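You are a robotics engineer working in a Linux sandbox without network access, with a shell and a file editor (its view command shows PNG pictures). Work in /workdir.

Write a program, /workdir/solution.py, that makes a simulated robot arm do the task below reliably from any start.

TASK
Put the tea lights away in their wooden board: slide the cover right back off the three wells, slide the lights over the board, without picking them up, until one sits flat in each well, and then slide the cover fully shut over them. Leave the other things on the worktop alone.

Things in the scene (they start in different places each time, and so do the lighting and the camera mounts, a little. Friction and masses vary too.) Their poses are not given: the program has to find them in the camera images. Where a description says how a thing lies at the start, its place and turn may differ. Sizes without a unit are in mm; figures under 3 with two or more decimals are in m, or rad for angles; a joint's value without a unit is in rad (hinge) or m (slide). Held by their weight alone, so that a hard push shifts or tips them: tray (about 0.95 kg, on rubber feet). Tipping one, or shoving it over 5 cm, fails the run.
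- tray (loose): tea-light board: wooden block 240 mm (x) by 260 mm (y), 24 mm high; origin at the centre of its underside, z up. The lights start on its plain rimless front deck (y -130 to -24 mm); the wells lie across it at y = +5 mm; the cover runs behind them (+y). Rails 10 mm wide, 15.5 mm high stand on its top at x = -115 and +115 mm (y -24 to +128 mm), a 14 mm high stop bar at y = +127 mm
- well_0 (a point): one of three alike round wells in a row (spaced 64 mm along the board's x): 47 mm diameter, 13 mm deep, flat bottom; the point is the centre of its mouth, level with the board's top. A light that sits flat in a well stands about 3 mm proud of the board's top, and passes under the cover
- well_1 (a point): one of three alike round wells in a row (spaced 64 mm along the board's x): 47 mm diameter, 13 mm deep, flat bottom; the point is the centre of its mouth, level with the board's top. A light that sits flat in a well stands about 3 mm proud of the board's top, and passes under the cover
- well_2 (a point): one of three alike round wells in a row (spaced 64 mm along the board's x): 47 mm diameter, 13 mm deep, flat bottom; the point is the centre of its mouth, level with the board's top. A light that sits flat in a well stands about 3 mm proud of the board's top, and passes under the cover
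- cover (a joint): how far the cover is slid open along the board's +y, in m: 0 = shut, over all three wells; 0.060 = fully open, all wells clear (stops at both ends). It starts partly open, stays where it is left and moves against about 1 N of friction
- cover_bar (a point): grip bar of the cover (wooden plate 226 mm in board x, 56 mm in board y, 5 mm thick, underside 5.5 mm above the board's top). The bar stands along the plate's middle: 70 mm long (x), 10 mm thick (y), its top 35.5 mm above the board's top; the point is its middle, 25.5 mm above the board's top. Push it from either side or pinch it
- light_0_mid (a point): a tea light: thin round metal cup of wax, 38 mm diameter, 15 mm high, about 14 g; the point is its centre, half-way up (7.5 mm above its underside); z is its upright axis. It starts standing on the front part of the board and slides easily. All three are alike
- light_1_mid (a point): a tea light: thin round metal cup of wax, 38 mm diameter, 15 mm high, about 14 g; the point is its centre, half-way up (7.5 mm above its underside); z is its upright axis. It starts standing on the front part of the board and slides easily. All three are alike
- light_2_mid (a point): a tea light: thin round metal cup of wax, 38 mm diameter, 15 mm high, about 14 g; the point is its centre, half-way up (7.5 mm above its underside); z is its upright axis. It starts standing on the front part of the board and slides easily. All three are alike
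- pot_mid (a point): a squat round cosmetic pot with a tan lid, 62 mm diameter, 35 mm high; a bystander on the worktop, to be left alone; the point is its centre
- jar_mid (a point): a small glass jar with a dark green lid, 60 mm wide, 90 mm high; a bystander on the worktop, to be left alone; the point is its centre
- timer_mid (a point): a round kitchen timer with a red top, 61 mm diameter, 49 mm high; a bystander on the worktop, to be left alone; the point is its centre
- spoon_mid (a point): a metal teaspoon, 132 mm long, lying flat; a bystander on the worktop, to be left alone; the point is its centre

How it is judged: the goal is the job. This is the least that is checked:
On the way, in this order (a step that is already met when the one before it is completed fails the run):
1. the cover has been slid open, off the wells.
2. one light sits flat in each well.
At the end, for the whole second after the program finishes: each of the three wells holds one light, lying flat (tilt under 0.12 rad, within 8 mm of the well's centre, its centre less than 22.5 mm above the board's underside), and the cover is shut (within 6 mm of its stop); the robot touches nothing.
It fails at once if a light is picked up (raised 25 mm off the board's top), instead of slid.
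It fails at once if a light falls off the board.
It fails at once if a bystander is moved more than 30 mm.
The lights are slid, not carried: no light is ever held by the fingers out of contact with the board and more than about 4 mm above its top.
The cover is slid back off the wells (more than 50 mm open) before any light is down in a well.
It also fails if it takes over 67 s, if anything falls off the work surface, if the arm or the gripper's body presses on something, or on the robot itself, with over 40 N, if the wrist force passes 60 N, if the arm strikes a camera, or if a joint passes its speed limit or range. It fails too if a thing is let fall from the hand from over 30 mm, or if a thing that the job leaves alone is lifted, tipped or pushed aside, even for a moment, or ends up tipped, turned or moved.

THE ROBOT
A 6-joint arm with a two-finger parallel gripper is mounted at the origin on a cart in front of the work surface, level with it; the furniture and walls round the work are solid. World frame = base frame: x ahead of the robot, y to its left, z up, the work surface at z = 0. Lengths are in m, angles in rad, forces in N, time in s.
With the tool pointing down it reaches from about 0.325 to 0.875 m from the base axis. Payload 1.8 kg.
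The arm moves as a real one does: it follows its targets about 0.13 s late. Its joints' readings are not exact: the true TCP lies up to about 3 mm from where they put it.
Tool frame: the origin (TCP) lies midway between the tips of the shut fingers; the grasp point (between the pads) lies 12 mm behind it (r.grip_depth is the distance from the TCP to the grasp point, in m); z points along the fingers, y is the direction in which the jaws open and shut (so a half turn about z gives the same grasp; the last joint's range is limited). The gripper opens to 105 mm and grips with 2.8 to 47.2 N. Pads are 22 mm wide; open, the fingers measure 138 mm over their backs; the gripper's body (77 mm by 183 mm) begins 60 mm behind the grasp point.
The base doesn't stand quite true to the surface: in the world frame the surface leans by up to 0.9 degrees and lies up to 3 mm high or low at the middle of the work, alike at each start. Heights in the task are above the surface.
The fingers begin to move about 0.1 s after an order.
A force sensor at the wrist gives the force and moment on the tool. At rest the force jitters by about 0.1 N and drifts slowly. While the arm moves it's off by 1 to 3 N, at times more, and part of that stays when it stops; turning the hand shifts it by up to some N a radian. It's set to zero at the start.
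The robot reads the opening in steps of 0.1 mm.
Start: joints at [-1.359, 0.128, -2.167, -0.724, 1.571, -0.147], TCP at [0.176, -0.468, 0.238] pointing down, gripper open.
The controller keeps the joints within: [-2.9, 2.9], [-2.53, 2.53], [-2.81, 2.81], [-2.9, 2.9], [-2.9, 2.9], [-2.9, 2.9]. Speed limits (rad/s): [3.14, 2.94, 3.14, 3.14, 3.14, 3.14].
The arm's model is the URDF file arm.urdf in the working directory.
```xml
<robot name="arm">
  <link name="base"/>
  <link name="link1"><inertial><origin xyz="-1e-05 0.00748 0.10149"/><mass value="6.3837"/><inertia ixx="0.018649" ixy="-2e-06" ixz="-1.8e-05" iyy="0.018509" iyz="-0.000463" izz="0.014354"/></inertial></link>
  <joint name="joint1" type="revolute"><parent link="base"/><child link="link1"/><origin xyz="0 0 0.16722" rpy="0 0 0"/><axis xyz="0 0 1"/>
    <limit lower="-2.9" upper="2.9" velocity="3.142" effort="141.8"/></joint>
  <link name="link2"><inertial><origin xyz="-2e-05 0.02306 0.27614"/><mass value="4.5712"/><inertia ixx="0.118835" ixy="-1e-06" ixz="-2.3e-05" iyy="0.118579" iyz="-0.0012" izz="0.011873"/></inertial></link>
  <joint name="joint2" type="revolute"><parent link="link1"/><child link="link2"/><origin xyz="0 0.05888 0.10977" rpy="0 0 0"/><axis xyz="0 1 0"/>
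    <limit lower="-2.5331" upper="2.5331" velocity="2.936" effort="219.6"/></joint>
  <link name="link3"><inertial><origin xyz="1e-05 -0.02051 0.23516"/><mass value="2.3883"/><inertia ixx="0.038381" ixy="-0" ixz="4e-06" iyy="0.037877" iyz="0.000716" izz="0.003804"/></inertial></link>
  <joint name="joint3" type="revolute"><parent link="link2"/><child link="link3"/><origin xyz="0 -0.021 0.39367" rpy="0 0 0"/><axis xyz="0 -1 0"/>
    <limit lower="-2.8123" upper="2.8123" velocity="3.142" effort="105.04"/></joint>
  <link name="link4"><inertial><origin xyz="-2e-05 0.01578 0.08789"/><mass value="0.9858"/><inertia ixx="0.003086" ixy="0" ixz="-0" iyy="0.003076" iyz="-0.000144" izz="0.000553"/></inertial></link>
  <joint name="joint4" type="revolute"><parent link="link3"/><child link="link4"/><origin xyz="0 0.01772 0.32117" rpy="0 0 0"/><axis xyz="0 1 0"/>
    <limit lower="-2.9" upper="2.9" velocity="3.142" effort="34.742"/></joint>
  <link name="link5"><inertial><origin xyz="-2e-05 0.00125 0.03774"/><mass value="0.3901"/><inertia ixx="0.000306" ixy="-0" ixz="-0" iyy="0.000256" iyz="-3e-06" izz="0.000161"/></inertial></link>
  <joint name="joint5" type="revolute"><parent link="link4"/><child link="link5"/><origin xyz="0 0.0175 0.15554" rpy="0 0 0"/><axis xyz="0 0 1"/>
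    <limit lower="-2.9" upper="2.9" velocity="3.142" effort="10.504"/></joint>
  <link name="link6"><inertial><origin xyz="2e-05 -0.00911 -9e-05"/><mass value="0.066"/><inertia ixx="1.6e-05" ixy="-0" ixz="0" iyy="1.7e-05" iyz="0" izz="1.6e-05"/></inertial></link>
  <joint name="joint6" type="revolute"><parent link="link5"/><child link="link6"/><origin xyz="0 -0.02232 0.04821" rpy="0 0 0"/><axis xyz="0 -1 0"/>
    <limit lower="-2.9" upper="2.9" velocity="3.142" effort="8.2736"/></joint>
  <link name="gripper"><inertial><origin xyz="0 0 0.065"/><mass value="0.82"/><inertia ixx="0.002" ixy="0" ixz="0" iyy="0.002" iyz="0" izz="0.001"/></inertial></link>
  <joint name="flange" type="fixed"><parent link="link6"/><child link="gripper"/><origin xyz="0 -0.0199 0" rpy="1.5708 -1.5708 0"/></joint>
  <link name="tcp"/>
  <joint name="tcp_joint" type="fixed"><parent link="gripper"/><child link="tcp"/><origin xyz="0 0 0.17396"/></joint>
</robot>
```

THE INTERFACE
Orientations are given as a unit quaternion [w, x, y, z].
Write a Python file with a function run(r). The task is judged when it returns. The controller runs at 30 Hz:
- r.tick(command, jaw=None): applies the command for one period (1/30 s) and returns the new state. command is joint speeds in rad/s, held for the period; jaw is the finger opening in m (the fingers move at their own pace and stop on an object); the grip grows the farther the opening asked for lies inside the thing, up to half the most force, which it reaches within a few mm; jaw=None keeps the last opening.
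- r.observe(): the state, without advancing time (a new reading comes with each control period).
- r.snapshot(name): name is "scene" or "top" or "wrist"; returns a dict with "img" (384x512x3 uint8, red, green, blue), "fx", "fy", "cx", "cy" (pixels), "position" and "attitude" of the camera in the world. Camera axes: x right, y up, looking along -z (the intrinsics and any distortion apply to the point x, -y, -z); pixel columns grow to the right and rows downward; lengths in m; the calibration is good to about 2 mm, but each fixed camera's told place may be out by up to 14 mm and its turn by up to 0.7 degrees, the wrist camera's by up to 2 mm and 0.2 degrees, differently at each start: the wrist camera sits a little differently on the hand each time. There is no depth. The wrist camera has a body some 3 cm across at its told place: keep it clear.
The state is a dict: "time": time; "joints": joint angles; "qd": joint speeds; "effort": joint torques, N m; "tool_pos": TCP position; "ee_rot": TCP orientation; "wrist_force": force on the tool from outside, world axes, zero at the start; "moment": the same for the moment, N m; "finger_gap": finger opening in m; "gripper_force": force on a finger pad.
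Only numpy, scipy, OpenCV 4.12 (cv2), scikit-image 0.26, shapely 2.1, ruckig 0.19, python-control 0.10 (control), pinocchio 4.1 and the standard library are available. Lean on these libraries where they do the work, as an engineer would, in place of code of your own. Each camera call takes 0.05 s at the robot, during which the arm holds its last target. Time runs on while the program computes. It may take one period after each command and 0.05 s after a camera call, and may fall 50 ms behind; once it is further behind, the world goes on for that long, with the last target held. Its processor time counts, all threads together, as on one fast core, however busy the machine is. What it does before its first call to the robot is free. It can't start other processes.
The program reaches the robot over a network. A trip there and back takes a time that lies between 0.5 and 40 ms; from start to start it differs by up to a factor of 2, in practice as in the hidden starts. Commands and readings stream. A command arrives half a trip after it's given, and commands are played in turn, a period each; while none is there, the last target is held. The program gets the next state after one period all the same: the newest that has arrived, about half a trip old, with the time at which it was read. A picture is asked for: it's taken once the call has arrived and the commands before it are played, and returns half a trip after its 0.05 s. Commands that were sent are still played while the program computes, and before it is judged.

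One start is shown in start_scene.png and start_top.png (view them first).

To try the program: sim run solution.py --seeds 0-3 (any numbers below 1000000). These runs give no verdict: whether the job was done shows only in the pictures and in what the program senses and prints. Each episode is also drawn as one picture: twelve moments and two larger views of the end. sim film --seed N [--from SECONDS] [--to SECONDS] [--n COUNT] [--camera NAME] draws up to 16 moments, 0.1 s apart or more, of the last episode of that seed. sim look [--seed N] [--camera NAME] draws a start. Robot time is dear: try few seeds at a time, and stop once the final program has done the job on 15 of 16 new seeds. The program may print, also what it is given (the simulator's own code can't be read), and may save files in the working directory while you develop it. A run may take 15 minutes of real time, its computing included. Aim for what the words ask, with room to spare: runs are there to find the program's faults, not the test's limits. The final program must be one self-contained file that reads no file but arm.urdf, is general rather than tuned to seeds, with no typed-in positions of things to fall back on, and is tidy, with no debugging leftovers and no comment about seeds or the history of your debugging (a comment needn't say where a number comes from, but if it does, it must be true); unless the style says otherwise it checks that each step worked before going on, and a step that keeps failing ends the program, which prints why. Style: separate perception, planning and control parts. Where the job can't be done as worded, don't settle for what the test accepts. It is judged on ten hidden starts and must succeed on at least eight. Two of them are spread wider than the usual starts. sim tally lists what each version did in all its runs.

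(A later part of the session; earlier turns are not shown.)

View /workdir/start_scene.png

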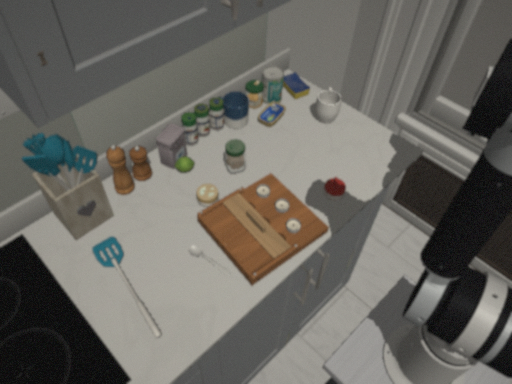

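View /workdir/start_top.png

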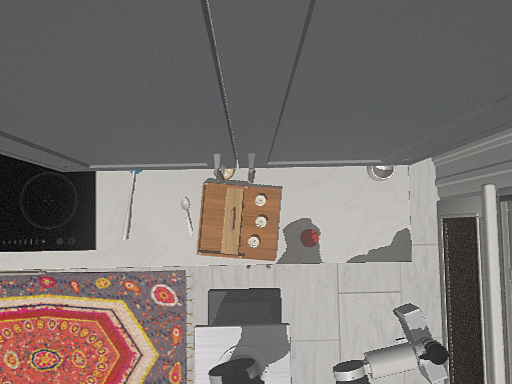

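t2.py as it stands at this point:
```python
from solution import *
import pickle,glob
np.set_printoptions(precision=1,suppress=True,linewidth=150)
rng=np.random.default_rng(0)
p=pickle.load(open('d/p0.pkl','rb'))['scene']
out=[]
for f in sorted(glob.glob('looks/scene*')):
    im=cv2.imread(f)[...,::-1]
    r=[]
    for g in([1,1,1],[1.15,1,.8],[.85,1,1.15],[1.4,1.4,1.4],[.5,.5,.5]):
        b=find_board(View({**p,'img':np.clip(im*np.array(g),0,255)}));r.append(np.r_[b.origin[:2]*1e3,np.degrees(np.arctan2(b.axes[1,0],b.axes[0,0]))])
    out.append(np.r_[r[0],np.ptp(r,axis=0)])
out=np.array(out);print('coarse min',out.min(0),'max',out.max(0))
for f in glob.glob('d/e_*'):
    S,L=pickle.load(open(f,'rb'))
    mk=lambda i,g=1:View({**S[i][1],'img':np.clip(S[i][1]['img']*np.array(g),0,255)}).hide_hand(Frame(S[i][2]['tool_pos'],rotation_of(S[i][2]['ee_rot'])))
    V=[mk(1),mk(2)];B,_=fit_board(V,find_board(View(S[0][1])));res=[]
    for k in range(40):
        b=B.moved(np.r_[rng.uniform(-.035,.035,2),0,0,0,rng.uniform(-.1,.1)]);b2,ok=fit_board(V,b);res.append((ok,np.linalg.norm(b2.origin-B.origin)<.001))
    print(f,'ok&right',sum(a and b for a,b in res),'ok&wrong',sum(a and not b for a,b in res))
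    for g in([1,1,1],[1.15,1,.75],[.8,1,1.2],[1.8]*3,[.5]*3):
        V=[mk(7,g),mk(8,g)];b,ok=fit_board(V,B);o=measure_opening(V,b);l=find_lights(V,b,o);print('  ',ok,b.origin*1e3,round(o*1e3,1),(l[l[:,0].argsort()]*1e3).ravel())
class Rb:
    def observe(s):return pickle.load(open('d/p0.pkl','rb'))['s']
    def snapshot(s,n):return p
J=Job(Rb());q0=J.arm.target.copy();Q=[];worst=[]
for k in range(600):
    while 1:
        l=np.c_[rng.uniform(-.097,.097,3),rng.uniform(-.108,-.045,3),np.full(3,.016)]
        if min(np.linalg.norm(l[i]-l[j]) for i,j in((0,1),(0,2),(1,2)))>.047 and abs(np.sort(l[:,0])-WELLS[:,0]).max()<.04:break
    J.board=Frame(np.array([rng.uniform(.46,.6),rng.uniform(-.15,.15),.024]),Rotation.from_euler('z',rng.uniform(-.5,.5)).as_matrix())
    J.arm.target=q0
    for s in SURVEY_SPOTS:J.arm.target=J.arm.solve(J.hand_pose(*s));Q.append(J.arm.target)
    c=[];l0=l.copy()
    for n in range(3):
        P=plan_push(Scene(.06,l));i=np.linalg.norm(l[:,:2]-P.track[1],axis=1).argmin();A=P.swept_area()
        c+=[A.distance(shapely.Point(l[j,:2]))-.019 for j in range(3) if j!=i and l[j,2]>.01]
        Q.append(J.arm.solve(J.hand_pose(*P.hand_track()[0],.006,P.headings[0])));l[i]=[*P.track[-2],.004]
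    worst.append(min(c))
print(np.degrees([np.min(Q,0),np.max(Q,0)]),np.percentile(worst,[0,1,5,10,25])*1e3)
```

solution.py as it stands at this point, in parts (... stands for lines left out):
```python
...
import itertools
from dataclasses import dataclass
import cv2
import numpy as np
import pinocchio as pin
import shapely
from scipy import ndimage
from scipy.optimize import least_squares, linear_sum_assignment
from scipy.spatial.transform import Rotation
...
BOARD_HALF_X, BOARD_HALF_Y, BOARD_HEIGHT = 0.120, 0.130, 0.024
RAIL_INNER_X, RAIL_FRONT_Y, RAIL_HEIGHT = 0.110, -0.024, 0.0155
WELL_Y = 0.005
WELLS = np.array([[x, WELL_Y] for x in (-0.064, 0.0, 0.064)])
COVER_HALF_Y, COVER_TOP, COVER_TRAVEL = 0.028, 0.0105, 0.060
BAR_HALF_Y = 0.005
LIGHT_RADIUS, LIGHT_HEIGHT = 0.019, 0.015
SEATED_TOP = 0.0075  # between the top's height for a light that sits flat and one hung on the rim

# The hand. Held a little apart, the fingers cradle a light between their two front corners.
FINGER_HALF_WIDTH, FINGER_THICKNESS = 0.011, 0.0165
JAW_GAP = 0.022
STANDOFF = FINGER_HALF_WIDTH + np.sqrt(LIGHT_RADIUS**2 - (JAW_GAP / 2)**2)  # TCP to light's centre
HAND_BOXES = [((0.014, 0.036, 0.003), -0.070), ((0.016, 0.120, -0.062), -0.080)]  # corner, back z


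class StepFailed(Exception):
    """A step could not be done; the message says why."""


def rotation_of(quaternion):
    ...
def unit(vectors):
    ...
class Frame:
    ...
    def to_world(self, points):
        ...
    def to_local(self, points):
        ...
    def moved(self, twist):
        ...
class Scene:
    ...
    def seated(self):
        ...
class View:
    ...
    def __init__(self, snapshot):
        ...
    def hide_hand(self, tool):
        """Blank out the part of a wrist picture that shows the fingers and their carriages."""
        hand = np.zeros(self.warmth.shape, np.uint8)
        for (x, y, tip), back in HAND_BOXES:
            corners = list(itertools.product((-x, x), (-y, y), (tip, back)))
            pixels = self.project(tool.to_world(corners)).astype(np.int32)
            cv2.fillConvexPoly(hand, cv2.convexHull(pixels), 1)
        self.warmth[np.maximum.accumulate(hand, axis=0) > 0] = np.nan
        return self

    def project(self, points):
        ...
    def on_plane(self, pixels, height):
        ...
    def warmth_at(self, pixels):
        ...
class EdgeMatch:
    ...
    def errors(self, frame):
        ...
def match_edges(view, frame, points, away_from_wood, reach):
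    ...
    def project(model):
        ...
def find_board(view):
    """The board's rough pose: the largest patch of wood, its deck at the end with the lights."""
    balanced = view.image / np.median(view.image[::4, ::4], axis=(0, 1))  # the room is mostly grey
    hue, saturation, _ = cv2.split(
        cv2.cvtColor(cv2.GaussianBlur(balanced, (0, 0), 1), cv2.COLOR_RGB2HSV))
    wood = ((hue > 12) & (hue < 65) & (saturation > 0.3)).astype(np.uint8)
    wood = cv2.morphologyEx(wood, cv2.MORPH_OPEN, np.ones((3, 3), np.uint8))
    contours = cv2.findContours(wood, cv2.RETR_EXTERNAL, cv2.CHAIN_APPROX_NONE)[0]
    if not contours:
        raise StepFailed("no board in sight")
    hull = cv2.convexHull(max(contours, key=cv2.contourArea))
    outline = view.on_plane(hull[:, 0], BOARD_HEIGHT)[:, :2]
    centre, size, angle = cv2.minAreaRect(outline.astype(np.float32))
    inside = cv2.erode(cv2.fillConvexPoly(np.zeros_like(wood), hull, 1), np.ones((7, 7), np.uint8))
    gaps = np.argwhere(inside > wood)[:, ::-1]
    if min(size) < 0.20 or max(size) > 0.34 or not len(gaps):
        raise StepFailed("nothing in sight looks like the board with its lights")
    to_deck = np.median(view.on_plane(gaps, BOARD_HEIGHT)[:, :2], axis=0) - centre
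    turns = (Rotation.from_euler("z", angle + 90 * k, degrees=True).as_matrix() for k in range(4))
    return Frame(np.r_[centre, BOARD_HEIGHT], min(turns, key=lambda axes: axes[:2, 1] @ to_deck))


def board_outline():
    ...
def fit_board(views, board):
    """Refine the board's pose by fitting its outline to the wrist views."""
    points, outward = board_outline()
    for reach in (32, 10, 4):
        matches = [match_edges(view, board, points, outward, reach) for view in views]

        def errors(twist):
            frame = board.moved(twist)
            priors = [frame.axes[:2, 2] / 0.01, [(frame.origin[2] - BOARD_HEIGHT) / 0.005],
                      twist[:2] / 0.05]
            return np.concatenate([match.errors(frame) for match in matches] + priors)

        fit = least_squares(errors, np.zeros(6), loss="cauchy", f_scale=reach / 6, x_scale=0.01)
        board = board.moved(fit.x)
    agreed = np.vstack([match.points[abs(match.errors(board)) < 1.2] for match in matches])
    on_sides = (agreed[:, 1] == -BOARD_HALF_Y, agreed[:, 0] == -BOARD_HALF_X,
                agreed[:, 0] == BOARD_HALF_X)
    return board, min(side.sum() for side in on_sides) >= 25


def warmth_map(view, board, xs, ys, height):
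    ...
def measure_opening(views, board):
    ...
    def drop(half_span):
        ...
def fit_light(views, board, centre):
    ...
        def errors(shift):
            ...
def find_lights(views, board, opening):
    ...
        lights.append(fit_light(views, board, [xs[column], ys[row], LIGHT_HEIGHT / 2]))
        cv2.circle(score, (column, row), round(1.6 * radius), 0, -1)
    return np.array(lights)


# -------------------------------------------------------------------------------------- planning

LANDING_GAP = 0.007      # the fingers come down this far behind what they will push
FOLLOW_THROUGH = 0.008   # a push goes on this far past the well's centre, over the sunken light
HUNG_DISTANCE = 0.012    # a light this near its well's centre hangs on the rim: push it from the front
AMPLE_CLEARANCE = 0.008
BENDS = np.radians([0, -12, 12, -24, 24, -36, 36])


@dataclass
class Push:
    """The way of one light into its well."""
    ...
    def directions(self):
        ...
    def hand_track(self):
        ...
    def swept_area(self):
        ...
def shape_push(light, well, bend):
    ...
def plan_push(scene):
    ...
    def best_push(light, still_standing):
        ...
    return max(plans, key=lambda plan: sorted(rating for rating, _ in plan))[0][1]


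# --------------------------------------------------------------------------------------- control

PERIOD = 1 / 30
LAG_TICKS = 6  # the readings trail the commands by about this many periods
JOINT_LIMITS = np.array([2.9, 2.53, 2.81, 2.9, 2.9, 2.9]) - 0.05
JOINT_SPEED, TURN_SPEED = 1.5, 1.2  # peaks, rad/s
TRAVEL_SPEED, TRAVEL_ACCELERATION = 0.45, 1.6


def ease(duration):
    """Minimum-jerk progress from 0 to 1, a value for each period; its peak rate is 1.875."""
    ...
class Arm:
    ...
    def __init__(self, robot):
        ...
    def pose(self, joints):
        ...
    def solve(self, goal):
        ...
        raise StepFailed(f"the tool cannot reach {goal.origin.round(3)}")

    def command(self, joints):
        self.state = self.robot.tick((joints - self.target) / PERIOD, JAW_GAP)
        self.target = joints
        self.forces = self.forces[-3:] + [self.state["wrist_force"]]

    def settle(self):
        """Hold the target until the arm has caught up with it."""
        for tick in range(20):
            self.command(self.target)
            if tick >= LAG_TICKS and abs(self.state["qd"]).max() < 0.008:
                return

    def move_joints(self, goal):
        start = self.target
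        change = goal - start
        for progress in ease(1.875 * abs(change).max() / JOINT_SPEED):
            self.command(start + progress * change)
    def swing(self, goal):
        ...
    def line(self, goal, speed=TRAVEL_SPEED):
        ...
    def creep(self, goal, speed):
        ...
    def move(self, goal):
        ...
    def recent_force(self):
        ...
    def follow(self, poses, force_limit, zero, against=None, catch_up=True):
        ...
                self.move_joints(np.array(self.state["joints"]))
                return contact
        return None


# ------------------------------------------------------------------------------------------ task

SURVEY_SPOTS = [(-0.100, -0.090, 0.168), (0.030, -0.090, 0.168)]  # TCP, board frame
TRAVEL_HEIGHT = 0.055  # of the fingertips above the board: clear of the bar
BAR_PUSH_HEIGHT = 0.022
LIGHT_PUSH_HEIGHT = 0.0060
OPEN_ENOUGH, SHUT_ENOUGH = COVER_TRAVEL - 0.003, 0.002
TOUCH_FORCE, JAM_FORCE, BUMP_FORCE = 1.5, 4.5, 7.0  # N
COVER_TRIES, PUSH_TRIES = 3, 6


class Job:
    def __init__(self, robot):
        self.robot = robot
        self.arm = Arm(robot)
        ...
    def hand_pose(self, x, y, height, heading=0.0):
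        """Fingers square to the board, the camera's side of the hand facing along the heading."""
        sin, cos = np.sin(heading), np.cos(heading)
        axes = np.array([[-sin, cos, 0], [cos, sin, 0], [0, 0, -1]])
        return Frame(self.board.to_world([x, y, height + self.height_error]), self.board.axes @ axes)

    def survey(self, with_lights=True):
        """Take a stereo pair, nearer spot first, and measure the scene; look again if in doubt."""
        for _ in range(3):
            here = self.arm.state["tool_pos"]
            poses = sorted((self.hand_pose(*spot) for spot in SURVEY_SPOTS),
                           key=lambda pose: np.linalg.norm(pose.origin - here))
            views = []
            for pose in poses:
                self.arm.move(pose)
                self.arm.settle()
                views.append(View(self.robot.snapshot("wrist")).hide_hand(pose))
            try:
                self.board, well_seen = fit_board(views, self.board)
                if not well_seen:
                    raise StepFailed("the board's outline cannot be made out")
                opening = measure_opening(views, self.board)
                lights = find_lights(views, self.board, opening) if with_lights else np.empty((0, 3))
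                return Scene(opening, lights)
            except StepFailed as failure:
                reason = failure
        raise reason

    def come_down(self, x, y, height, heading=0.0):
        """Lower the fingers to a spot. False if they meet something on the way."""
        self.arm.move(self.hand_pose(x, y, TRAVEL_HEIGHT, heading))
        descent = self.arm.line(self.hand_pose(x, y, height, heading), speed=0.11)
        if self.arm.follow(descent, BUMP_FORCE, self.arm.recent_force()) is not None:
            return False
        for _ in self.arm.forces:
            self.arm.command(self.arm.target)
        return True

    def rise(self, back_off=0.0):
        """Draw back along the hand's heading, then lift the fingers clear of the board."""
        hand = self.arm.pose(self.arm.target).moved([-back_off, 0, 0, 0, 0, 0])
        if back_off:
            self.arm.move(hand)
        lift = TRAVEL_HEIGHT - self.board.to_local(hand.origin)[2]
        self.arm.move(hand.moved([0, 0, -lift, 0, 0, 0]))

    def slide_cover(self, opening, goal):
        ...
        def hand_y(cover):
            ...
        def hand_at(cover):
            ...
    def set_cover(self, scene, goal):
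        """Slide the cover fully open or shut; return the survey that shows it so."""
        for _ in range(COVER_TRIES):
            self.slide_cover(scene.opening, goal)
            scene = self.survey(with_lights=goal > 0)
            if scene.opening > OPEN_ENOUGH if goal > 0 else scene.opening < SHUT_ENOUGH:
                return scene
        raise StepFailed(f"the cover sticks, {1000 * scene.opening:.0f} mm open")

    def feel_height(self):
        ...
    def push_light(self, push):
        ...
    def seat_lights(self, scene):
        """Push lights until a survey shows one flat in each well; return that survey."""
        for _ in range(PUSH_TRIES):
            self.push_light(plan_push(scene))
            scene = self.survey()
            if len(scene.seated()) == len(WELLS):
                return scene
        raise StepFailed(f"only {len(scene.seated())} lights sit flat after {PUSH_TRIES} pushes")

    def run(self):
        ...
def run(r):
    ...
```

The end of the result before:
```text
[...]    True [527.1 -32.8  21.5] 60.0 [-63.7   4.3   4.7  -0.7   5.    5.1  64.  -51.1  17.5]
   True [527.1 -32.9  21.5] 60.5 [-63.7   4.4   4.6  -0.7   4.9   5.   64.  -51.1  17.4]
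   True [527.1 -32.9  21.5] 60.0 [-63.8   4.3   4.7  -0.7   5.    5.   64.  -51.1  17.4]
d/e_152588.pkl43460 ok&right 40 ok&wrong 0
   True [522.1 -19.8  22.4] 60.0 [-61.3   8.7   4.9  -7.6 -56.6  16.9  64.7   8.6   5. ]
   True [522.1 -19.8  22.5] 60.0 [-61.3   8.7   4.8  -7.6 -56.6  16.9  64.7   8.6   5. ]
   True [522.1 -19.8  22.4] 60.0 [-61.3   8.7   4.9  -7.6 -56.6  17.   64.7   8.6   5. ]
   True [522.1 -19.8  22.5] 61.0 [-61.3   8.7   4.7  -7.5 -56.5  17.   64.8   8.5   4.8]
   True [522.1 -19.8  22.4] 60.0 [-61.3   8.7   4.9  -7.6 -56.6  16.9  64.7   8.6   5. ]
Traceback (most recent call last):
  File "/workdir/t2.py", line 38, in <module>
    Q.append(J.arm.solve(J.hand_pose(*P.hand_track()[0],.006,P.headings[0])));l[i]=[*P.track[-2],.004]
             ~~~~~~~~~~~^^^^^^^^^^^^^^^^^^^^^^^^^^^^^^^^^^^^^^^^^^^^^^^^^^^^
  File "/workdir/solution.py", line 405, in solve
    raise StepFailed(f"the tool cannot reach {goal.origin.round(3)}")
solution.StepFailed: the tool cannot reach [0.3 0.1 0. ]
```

```bash
cd /workdir; sed -i 's/    out.append(np.r_\[r\[0\]/    if np.ptp(r,axis=0)[2]>5:print(f,np.array(r)[:,2])\n&/' t2.py
python - <<'E'
s=open('/workdir/t2.py').read()
s=s.replace("J.board=Frame(np.array([rng.uniform(.46,.6),rng.uniform(-.15,.15),.024]),Rotation.from_euler('z',rng.uniform(-.5,.5)).as_matrix())","a=rng.uniform(-.5,.5);J.board=Frame(np.array([rng.uniform(.345+.12*np.cos(a)+.13*abs(np.sin(a)),.6),rng.uniform(-.2,.2),.024]),Rotation.from_euler('z',a).as_matrix())")
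open('/workdir/t2.py','w').write(s)
E
python t2.py | grep -v True; python -c "
import cv2,numpy as np,glob
I=[cv2.imread(f)[110:330,130:400] for f in sorted(glob.glob('looks/scene*'))]
cv2.imwrite('m.png',np.vstack([np.hstack(I[i:i+6]) for i in range(0,30,6)]))"
```

View /workdir/m.png

```text
looks/scene_63.png [ -5.  -5.  -5. -95.  -5.]
looks/scene_75.png [ -0.1  -0.1  -0.1 -90.1  -0.1]
looks/scene_83.png [ -8.3  -8.3  -8.3 -98.3  -8.3]
coarse min [ 457.1 -162.2  -17.4    0.     0.     0. ] max [517.7 143.5  10.8   0.1   0.   90. ]
d/e_151150.pkl43460 ok&right 40 ok&wrong 0
d/e_152529.pkl43460 ok&right 40 ok&wrong 0
d/e_152588.pkl43460 ok&right 40 ok&wrong 0
Traceback (most recent call last):
  File "/workdir/t2.py", line 34, in <module>
    for s in SURVEY_SPOTS:J.arm.target=J.arm.solve(J.hand_pose(*s));Q.append(J.arm.target)
                                       ~~~~~~~~~~~^^^^^^^^^^^^^^^^^
  File "/workdir/solution.py", line 405, in solve
    raise StepFailed(f"the tool cannot reach {goal.origin.round(3)}")
solution.StepFailed: the tool cannot reach [ 0.5 -0.2  0.2]
```

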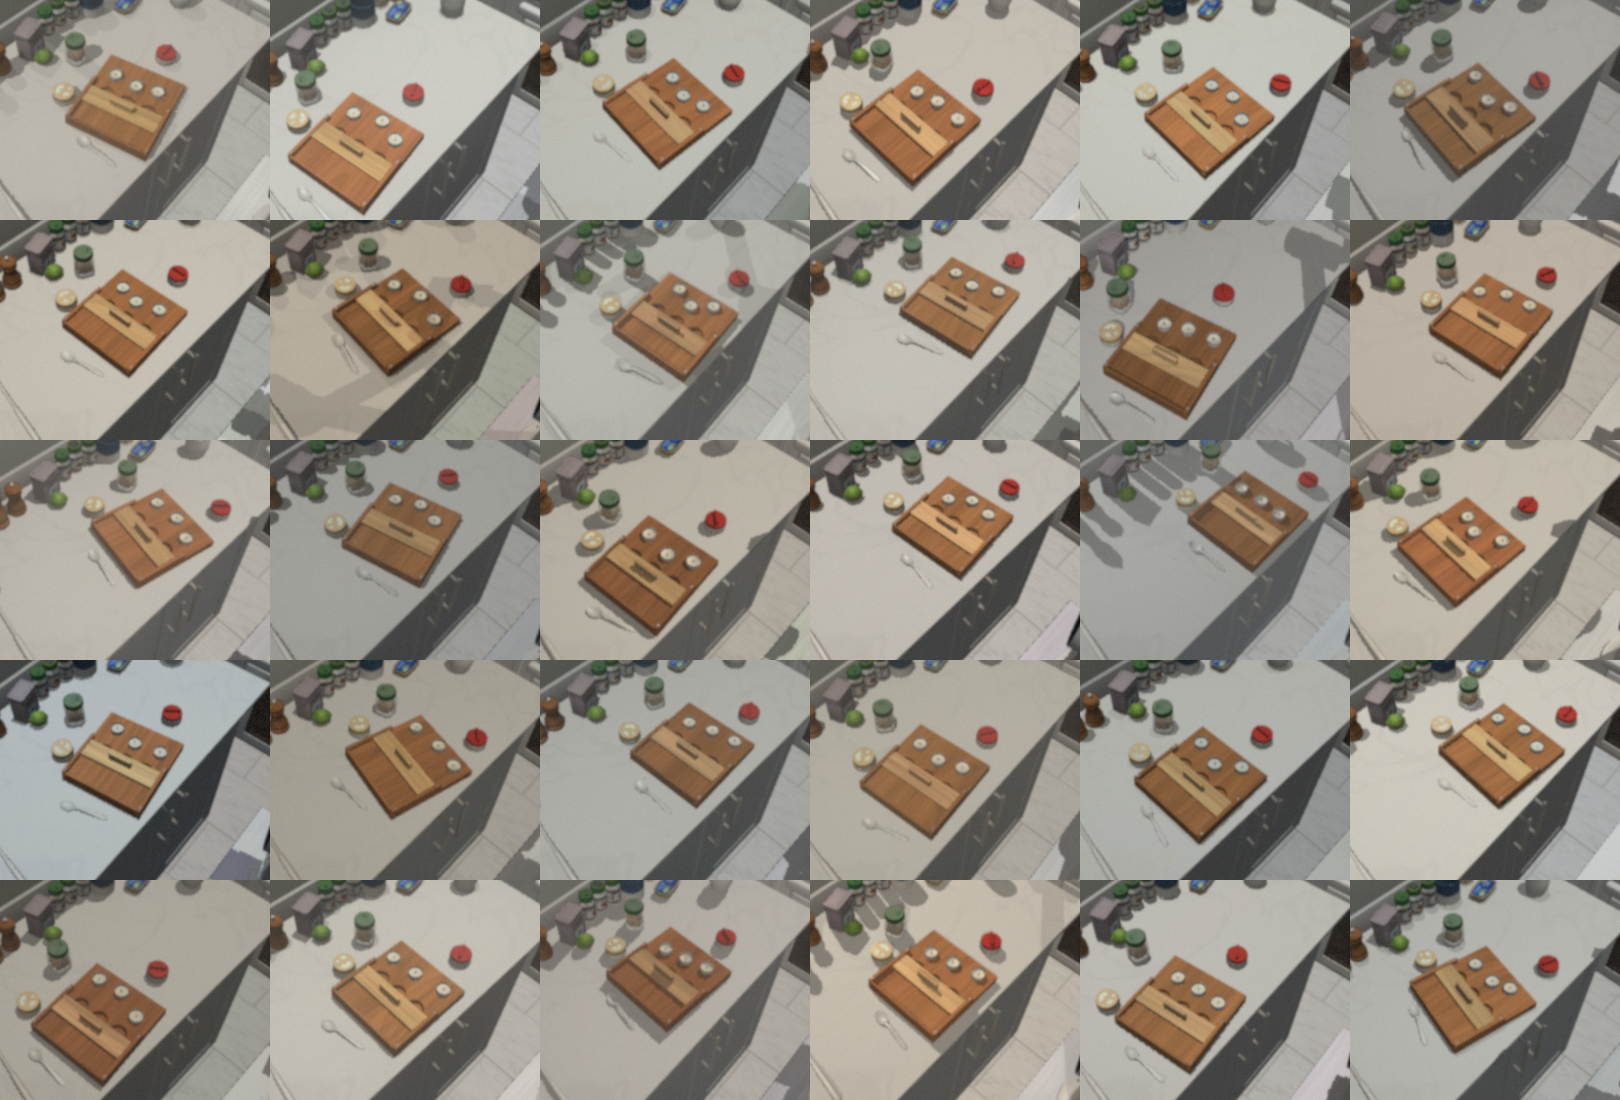

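```bash
cd /workdir; python - <<'E'
s=open('solution.py').read()
def rep(a,b):
    global s
    assert s.count(a)==1,a
    s=s.replace(a,b)
a=s.index("    inside = cv2.erode");b=s.index("    turns = (")
s=s[:a]+'''    if min(size) < 0.20 or max(size) > 0.34:
        raise StepFailed("nothing in sight has the board's size")
    inside = cv2.erode(cv2.fillConvexPoly(np.zeros_like(wood), hull, 1), np.ones((7, 7), np.uint8))
    wax = (inside > 0) & (saturation <= np.percentile(saturation[inside > 0], 4))
    to_deck = view.on_plane(np.argwhere(wax)[:, ::-1], BOARD_HEIGHT)[:, :2].mean(axis=0) - centre
'''+s[b:]
rep("hue > 12","hue > 10")
rep("[(-0.100, -0.090, 0.168), (0.030, -0.090, 0.168)]","[(-0.075, 0.015, 0.160), (0.050, 0.015, 0.160)]")
rep('''        """Fingers square to the board, the camera's side of the hand facing along the heading."""''','''        """Fingers square to the board, jaws across the heading.

        The camera's side of the hand (tool +x) trails, which keeps the last joint off its limits.
        """''')
rep("[[-sin, cos, 0], [cos, sin, 0], [0, 0, -1]]","[[sin, -cos, 0], [-cos, -sin, 0], [0, 0, -1]]")
rep("moved([-back_off,","moved([back_off,")
open('solution.py','w').write(s)
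E
python t2.py | grep -v True
cat > cab_tail.py <<'E'
_mv=Job.set_cover
def _sc(s,sc,g):
    if g>0:
        _pk.dump([s.robot.r.snapshot('scene'),s.robot.r.snapshot('top'),s.arm.state],open('d/cab.pkl','wb'))
    return _mv(s,sc,g)
Job.set_cover=_sc
E
cat solution.py dev_tail.py cab_tail.py > dev.py; sim run dev.py --seeds 76
```

```text
coarse min [ 457.1 -162.2  -17.4    0.     0.     0. ] max [517.7 143.5  10.8   0.1   0.    0.1]
d/e_151150.pkl43460 ok&right 40 ok&wrong 0
d/e_152529.pkl43460 ok&right 40 ok&wrong 0
d/e_152588.pkl43460 ok&right 40 ok&wrong 0
seed 76: ran (45.65 s, 0.28 s of it while the program computed)
  peaks (forces smoothed over 0.04 s; joint_speed as a share of its limit): {'wrist_N': 14.42, 'joint_speed': 0.47}
  printed:
    coarse [ 489.7 -151.1   24. ] 0.6
    t=3.4 n2 B [ 488.1 -164.6   20.1] yaw 1.44 tilt [ 0.7 -0.8] open 10.8 []
       follow lim 4.5 t=6.4 fmax 2.4 z 21.0..22.7 None
       follow lim 2.8 t=7.0 fmax 4.6 z 22.7..22.7 [ 0.8 46.9 22.7]
    t=9.9 n2 B [ 488.1 -163.9   20.4] yaw 1.42 tilt [ 0.7 -0.9] open 58.8 [-62.7 -57.3  16.4   4.4 -63.8  16.9  77.4 -59.9  16.6]
       follow lim 1.5 t=13.2 fmax 11.8 z 0.3..6.2 [0.9 4.5 0.4]
       push [ 77.4 -59.9] [64.  5.] [11.7 11.7]
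       follow lim 4.5 t=18.2 fmax 1.6 z 4.9..7.6 None
    t=21.5 n2 B [ 488.1 -164.    20.4] yaw 1.44 tilt [ 0.7 -0.9] open 59.0 [-62.7 -57.2  16.6   4.4 -63.6  16.9  64.6   4.3   4.5]
       push [  4.4 -63.6] [0. 5.] [3.6 3.6]
       follow lim 4.5 t=26.3 fmax 1.1 z 5.0..7.7 None
    t=29.4 n2 B [ 488.1 -164.3   20.4] yaw 1.43 tilt [ 0.7 -0.9] open 59.3 [-62.7 -56.9  16.6   0.3   3.3   4.3  64.6   4.7   4.3]
       push [-62.7 -56.9] [-64.   5.] [1.2 1.2]
       follow lim 4.5 t=34.0 fmax 1.1 z 4.9..8.1 None
    t=36.9 n2 B [ 488.2 -164.7   20.4] yaw 1.43 tilt [ 0.7 -0.9] open 59.5 [-64.4   3.2   4.8   0.3   3.7   4.1  64.6   5.1   4.4]
       follow lim 4.5 t=40.1 fmax 2.3 z 22.4..24.2 None
       follow lim 2.2 t=41.1 fmax 8.4 z 22.7..22.8 [ 0.8 19.6 23.1]
    t=44.2 n2 B [ 488.1 -164.8   20.3] yaw 1.44 tilt [ 0.7 -0.9] open 0.3 []
    Done: a light sits in each well and the cover is shut.
    d/e_155344.pkl43460
seed 76 drawn, picture: /workdir/pics/film_6_76.png
1 run
Traceback (most recent call last):
  File "/workdir/t2.py", line 39, in <module>
    Q.append(J.arm.solve(J.hand_pose(*P.hand_track()[0],.006,P.headings[0])));l[i]=[*P.track[-2],.004]
             ~~~~~~~~~~~^^^^^^^^^^^^^^^^^^^^^^^^^^^^^^^^^^^^^^^^^^^^^^^^^^^^
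  File "/workdir/solution.py", line 405, in solve
    raise StepFailed(f"the tool cannot reach {goal.origin.round(3)}")
solution.StepFailed: the tool cannot reach [0.4 0.1 0. ]
```

```bash
cd /workdir; python - <<'E'
s=open('t2.py').read()
s=s.replace("        Q.append(J.arm.solve(J.hand_pose(*P.hand_track()[0],.006,P.headings[0])));","        try:Q.append(J.arm.solve(J.hand_pose(*P.hand_track()[0],.006,P.headings[0])))\n        except StepFailed:print('unreach',J.board.origin*1e3,np.degrees([a,P.headings[0]]))\n        ")
open('t2.py','w').write(s)
E
python t2.py | tail -n +20
python - <<'E'
from solution import *
import pickle
a,b,s=pickle.load(open('d/cab.pkl','rb'));print(s['tool_pos'])
v=View(a);im=cv2.resize(a['img'][...,::-1],None,fx=2,fy=2,interpolation=cv2.INTER_CUBIC)
for dz in(0,.1,.2,.25,.3):
    p=(v.project(s['tool_pos']+[0,0,dz])*2).astype(int);cv2.circle(im,tuple(p),3,(0,0,255),-1);cv2.putText(im,str(dz),tuple(p+5),0,.5,(0,255,255))
S,L=pickle.load(open('d/e_155344.pkl43460','rb'))
cv2.imwrite('m.png',np.vstack([im,np.hstack([S[5][1]['img'],S[6][1]['img']])[...,::-1]]))
E
```

View /workdir/m.png

```text
d/e_152588.pkl43460 ok&right 40 ok&wrong 0
   True [522.1 -19.8  22.4] 60.0 [-61.3   8.7   4.9  -7.6 -56.6  16.9  64.7   8.6   5. ]
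   True [522.1 -19.8  22.5] 60.0 [-61.3   8.7   4.8  -7.6 -56.6  16.9  64.7   8.6   5. ]
   True [522.1 -19.8  22.4] 60.0 [-61.3   8.7   4.9  -7.6 -56.6  17.   64.7   8.6   5. ]
   True [522.1 -19.8  22.5] 61.0 [-61.3   8.7   4.7  -7.5 -56.5  17.   64.8   8.5   4.8]
   True [522.1 -19.8  22.4] 60.0 [-61.3   8.7   4.9  -7.6 -56.6  16.9  64.7   8.6   5. ]
unreach [542.8 152.   24. ] [-17.4 -65.1]
unreach [563.8 197.5  24. ] [ -3.1 -66.1]
unreach [517.4 115.   24. ] [-23.8 -47.7]
[[ -45.     2.2 -157.5 -117.2   90.   -19.5]
 [  19.3   60.6  -73.6  -39.7   90.   160.6]] [-7.4 -2.9  1.1  2.7  5.9]
[ 0.54005726 -0.13566243  0.18524326]
```

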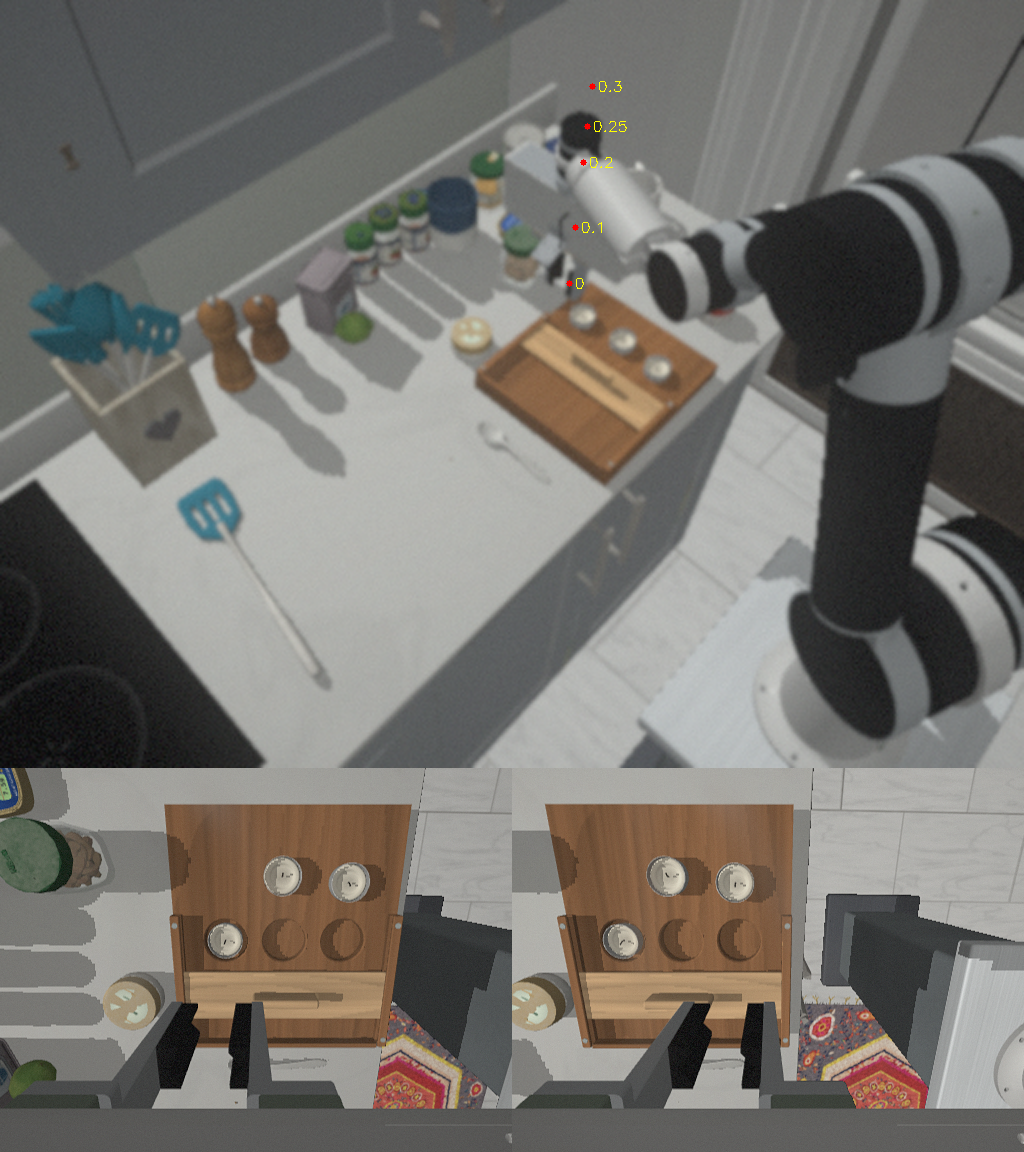

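```bash
cd /workdir; python - <<'E'
s=open('solution.py').read()
def rep(a,b):
    global s
    assert s.count(a)==1,a
    s=s.replace(a,b)
rep('''        for _ in self.arm.forces:
            self.arm.command(self.arm.target)
''','''        self.arm.hold(FORCE_SAMPLES)
''')
rep("self.forces[-3:] + [self.state[\"wrist_force\"]]","(self.forces + [self.state[\"wrist_force\"]])[-FORCE_SAMPLES:]")
rep("JOINT_LIMITS =","FORCE_SAMPLES = 4\nJOINT_LIMITS =")
rep('''    def settle(self):
        """Hold the target until the arm has caught up with it."""
        for tick in range(20):
            self.command(self.target)
            if tick >= LAG_TICKS and abs(self.state["qd"]).max() < 0.008:
                return
''','''    def hold(self, ticks):
        for _ in range(ticks):
            self.command(self.target)

    def settle(self):
        """Hold the target until the arm has caught up with it."""
        self.hold(LAG_TICKS)
        for _ in range(15):
            self.hold(1)
            if abs(self.state["qd"]).max() < 0.008:
                return
''')
rep("HAND_BOXES = [((0.014, 0.036, 0.003), -0.070), ((0.016, 0.120, -0.062), -0.080)]  # corner, back z\n",
"# Boxes round the fingers and round their carriages, tool frame: half x, half y, front z, back z\nHAND_BOXES = [(0.014, 0.036, 0.003, -0.070), (0.016, 0.120, -0.062, -0.080)]\n")
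rep("for (x, y, tip), back in","for x, y, front, back in");rep("(tip, back)","(front, back)")
rep('''LANDING_GAP = 0.007      # the fingers come down this far behind what they will push
FOLLOW_THROUGH = 0.008   # a push goes on this far past the well's centre, over the sunken light
HUNG_DISTANCE = 0.012    # a light this near its well's centre hangs on the rim: push it from the front
''','''LANDING_GAP = 0.007     # the fingers come down this far behind what they will push
FOLLOW_THROUGH = 0.008  # a push goes on this far past the well's centre, over the sunken light
HUNG_DISTANCE = 0.012   # a light this near its well hangs on the rim, and is pushed from the front
''')
rep('''    """Refine the board's pose by fitting its outline to the wrist views."""''','''    """Fit the board's outline to the wrist views: the refined pose, and whether to trust it."""''')
rep('''                lights = find_lights(views, self.board, opening) if with_lights else np.empty((0, 3))
''','''                if not with_lights:
                    return Scene(opening, np.empty((0, 3)))
''')
rep("return Scene(opening, lights)","return Scene(opening, find_lights(views, self.board, opening))")
rep('''        return Frame(self.board.to_world([x, y, height + self.height_error]), self.board.axes @ axes)''','''        origin = self.board.to_world([x, y, height + self.height_error])
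        return Frame(origin, self.board.axes @ axes)''')
rep('''        for _ in range(3):
            here''','''        for _ in range(SURVEY_TRIES):
            here''')
rep("COVER_TRIES, PUSH_TRIES = 3, 6","SURVEY_TRIES, COVER_TRIES, PUSH_TRIES = 3, 3, 6")
rep("OPEN_ENOUGH, SHUT_ENOUGH = COVER_TRAVEL - 0.003, 0.002","COVER_TOLERANCE = 0.003")
rep("            if scene.opening > OPEN_ENOUGH if goal > 0 else scene.opening < SHUT_ENOUGH:\n","""            print(f"The cover is {1000 * scene.opening:.1f} mm open.")
            if abs(scene.opening - goal) < COVER_TOLERANCE:
""")
rep('''            if len(scene.seated()) == len(WELLS):''','''            print(f"Lights flat in a well: {len(scene.seated())}.")
            if len(scene.seated()) == len(WELLS):''')
rep("LIGHT_PUSH_HEIGHT = 0.0060","LIGHT_PUSH_HEIGHT = 0.006  # low on a standing light, yet above one that sits in a well")
open('solution.py','w').write(s)
E
awk 'length>100' solution.py; sed -n '/- task$/,$p' solution.py; sim run solution.py --seeds 1000-1003
```

```text
# ------------------------------------------------------------------------------------------ task

SURVEY_SPOTS = [(-0.075, 0.015, 0.160), (0.050, 0.015, 0.160)]  # TCP, board frame
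TRAVEL_HEIGHT = 0.055  # of the fingertips above the board: clear of the bar
BAR_PUSH_HEIGHT = 0.022
LIGHT_PUSH_HEIGHT = 0.006  # low on a standing light, yet above one that sits in a well
COVER_TOLERANCE = 0.003
TOUCH_FORCE, JAM_FORCE, BUMP_FORCE = 1.5, 4.5, 7.0  # N
SURVEY_TRIES, COVER_TRIES, PUSH_TRIES = 3, 3, 6


class Job:
    def __init__(self, robot):
        self.robot = robot
        self.arm = Arm(robot)
        self.board = find_board(View(robot.snapshot("scene")))
        self.height_error = 0.0  # where touch finds the board's top, less where the camera does

    def hand_pose(self, x, y, height, heading=0.0):
        """Fingers square to the board, jaws across the heading.

        The camera's side of the hand (tool +x) trails, which keeps the last joint off its limits.
        """
        sin, cos = np.sin(heading), np.cos(heading)
        axes = np.array([[sin, -cos, 0], [-cos, -sin, 0], [0, 0, -1]])
        origin = self.board.to_world([x, y, height + self.height_error])
        return Frame(origin, self.board.axes @ axes)

    def survey(self, with_lights=True):
        """Take a stereo pair, nearer spot first, and measure the scene; look again if in doubt."""
        for _ in range(SURVEY_TRIES):
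            here = self.arm.state["tool_pos"]
            poses = sorted((self.hand_pose(*spot) for spot in SURVEY_SPOTS),
                           key=lambda pose: np.linalg.norm(pose.origin - here))
            views = []
            for pose in poses:
                self.arm.move(pose)
                self.arm.settle()
                views.append(View(self.robot.snapshot("wrist")).hide_hand(pose))
            try:
                self.board, well_seen = fit_board(views, self.board)
                if not well_seen:
                    raise StepFailed("the board's outline cannot be made out")
                opening = measure_opening(views, self.board)
                if not with_lights:
                    return Scene(opening, np.empty((0, 3)))
                return Scene(opening, find_lights(views, self.board, opening))
            except StepFailed as failure:
                reason = failure
        raise reason

    def come_down(self, x, y, height, heading=0.0):
        """Lower the fingers to a spot. False if they meet something on the way."""
        self.arm.move(self.hand_pose(x, y, TRAVEL_HEIGHT, heading))
        descent = self.arm.line(self.hand_pose(x, y, height, heading), speed=0.11)
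        if self.arm.follow(descent, BUMP_FORCE, self.arm.recent_force()) is not None:
            return False
        self.arm.hold(FORCE_SAMPLES)
        return True

    def rise(self, back_off=0.0):
        """Draw back along the hand's heading, then lift the fingers clear of the board."""
        hand = self.arm.pose(self.arm.target).moved([back_off, 0, 0, 0, 0, 0])
        if back_off:
            self.arm.move(hand)
        lift = TRAVEL_HEIGHT - self.board.to_local(hand.origin)[2]
        self.arm.move(hand.moved([0, 0, -lift, 0, 0, 0]))

    def slide_cover(self, opening, goal):
        """Push the bar toward one of the cover's stops, and feel for the stop at the end."""
        way = 1 if goal > 0 else -1

        def hand_y(cover):
            return WELL_Y + cover - way * (BAR_HALF_Y + FINGER_HALF_WIDTH)

        def hand_at(cover):
            return self.hand_pose(0, hand_y(cover), BAR_PUSH_HEIGHT)

        if self.come_down(0, hand_y(opening - way * LANDING_GAP), BAR_PUSH_HEIGHT):
            zero, forward = self.arm.recent_force(), way * self.board.axes[:, 1]
            stroke = self.arm.line(hand_at(goal - way * 0.004), speed=0.08)
            if self.arm.follow(stroke, JAM_FORCE, zero, forward, catch_up=False) is None:
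                friction = np.clip((zero - self.arm.recent_force()) @ forward, 0.7, 1.8)
                last_bit = self.arm.creep(hand_at(goal + way * 0.005), 0.007)
                self.arm.follow(last_bit, friction + TOUCH_FORCE, zero, forward)
        self.rise(back_off=way * 0.004)

    def set_cover(self, scene, goal):
        """Slide the cover fully open or shut; return the survey that shows it so."""
        for _ in range(COVER_TRIES):
            self.slide_cover(scene.opening, goal)
            scene = self.survey(with_lights=goal > 0)
            print(f"The cover is {1000 * scene.opening:.1f} mm open.")
            if abs(scene.opening - goal) < COVER_TOLERANCE:
                return scene
        raise StepFailed(f"the cover sticks, {1000 * scene.opening:.0f} mm open")

    def feel_height(self):
        """Touch the wood on both sides of the middle well, to correct the camera's height."""
        contact = None
        if self.come_down(0, WELL_Y, 0.005):
            probe = self.arm.creep(self.hand_pose(0, WELL_Y, -0.005), 0.005)
            contact = self.arm.follow(probe, TOUCH_FORCE, self.arm.recent_force(),
                                      against=-self.board.axes[:, 2])
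        self.rise()
        if contact is None:
            raise StepFailed("the board's top is not where it was seen")
        self.height_error = self.board.to_local(contact)[2]

    def push_light(self, push):
        """Slide one light along its track, slowly where it tips into the well."""
        waypoints = np.c_[push.hand_track(), push.headings]
        lengths = np.r_[0, np.cumsum(np.linalg.norm(np.diff(waypoints[:, :2], axis=0), axis=1))]
        poses, done = [], 0.0
        while done < lengths[-1]:
            to_go = lengths[-1] - done
            speed = min(np.interp(done, [0, LANDING_GAP, 0.02], [0.02, 0.03, 0.06]),
                        np.interp(to_go, [0.028, 0.045], [0.025, 0.06]))
            done += speed * PERIOD
            x, y, heading = (np.interp(done, lengths, column) for column in waypoints.T)
            poses.append(self.hand_pose(x, y, LIGHT_PUSH_HEIGHT, heading))
        x, y, heading = waypoints[0]
        if self.come_down(x, y, LIGHT_PUSH_HEIGHT, heading):
            self.arm.follow(poses, JAM_FORCE, self.arm.recent_force())
            self.rise(back_off=0.004)
        else:
            self.rise()

    def seat_lights(self, scene):
        """Push lights until a survey shows one flat in each well; return that survey."""
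        for _ in range(PUSH_TRIES):
            self.push_light(plan_push(scene))
            scene = self.survey()
            print(f"Lights flat in a well: {len(scene.seated())}.")
            if len(scene.seated()) == len(WELLS):
                return scene
        raise StepFailed(f"only {len(scene.seated())} lights sit flat after {PUSH_TRIES} pushes")

    def run(self):
        self.arm.swing(self.hand_pose(*SURVEY_SPOTS[0]))
        scene = self.set_cover(self.survey(with_lights=False), COVER_TRAVEL)
        self.feel_height()
        scene = self.seat_lights(scene)
        self.set_cover(scene, 0.0)


def run(r):
    try:
        Job(r).run()
        print("Done: a light sits in each well and the cover is shut.")
    except StepFailed as failure:
        print(f"Stopped: {failure}.")
seed 1000: ran (45.9 s)
  peaks (forces smoothed over 0.04 s; joint_speed as a share of its limit): {'wrist_N': 11.29, 'joint_speed': 0.47}
  printed:
    The cover is 60.0 mm open.
    Lights flat in a well: 1.
    Lights flat in a well: 2.
    Lights flat in a well: 3.
    The cover is 0.5 mm open.
    Done: a light sits in each well and the cover is shut.
seed 1001: ran (45.68 s)
  peaks (forces smoothed over 0.04 s; joint_speed as a share of its limit): {'wrist_N': 11.71, 'joint_speed': 0.46}
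  printed:
    The cover is 59.0 mm open.
    Lights flat in a well: 1.
    Lights flat in a well: 2.
    Lights flat in a well: 3.
    The cover is 0.8 mm open.
    Done: a light sits in each well and the cover is shut.
seed 1002: ran (45.36 s)
  peaks (forces smoothed over 0.04 s; joint_speed as a share of its limit): {'wrist_N': 11.49, 'joint_speed': 0.47}
  printed:
    The cover is 59.5 mm open.
    Lights flat in a well: 1.
    Lights flat in a well: 2.
    Lights flat in a well: 3.
    The cover is 0.0 mm open.
    Done: a light sits in each well and the cover is shut.
seed 1003: ran (45.97 s)
  peaks (forces smoothed over 0.04 s; joint_speed as a share of its limit): {'wrist_N': 15.27, 'joint_speed': 0.47}
  printed:
    The cover is 57.5 mm open.
    Lights flat in a well: 1.
    Lights flat in a well: 2.
    Lights flat in a well: 3.
    The cover is 0.5 mm open.
    Done: a light sits in each well and the cover is shut.
seed 1000 drawn, picture: /workdir/pics/film_10_1000.png
seed 1001 drawn, picture: /workdir/pics/film_10_1001.png
seed 1002 drawn, picture: /workdir/pics/film_10_1002.png
seed 1003 drawn, picture: /workdir/pics/film_10_1003.png
4 run
```

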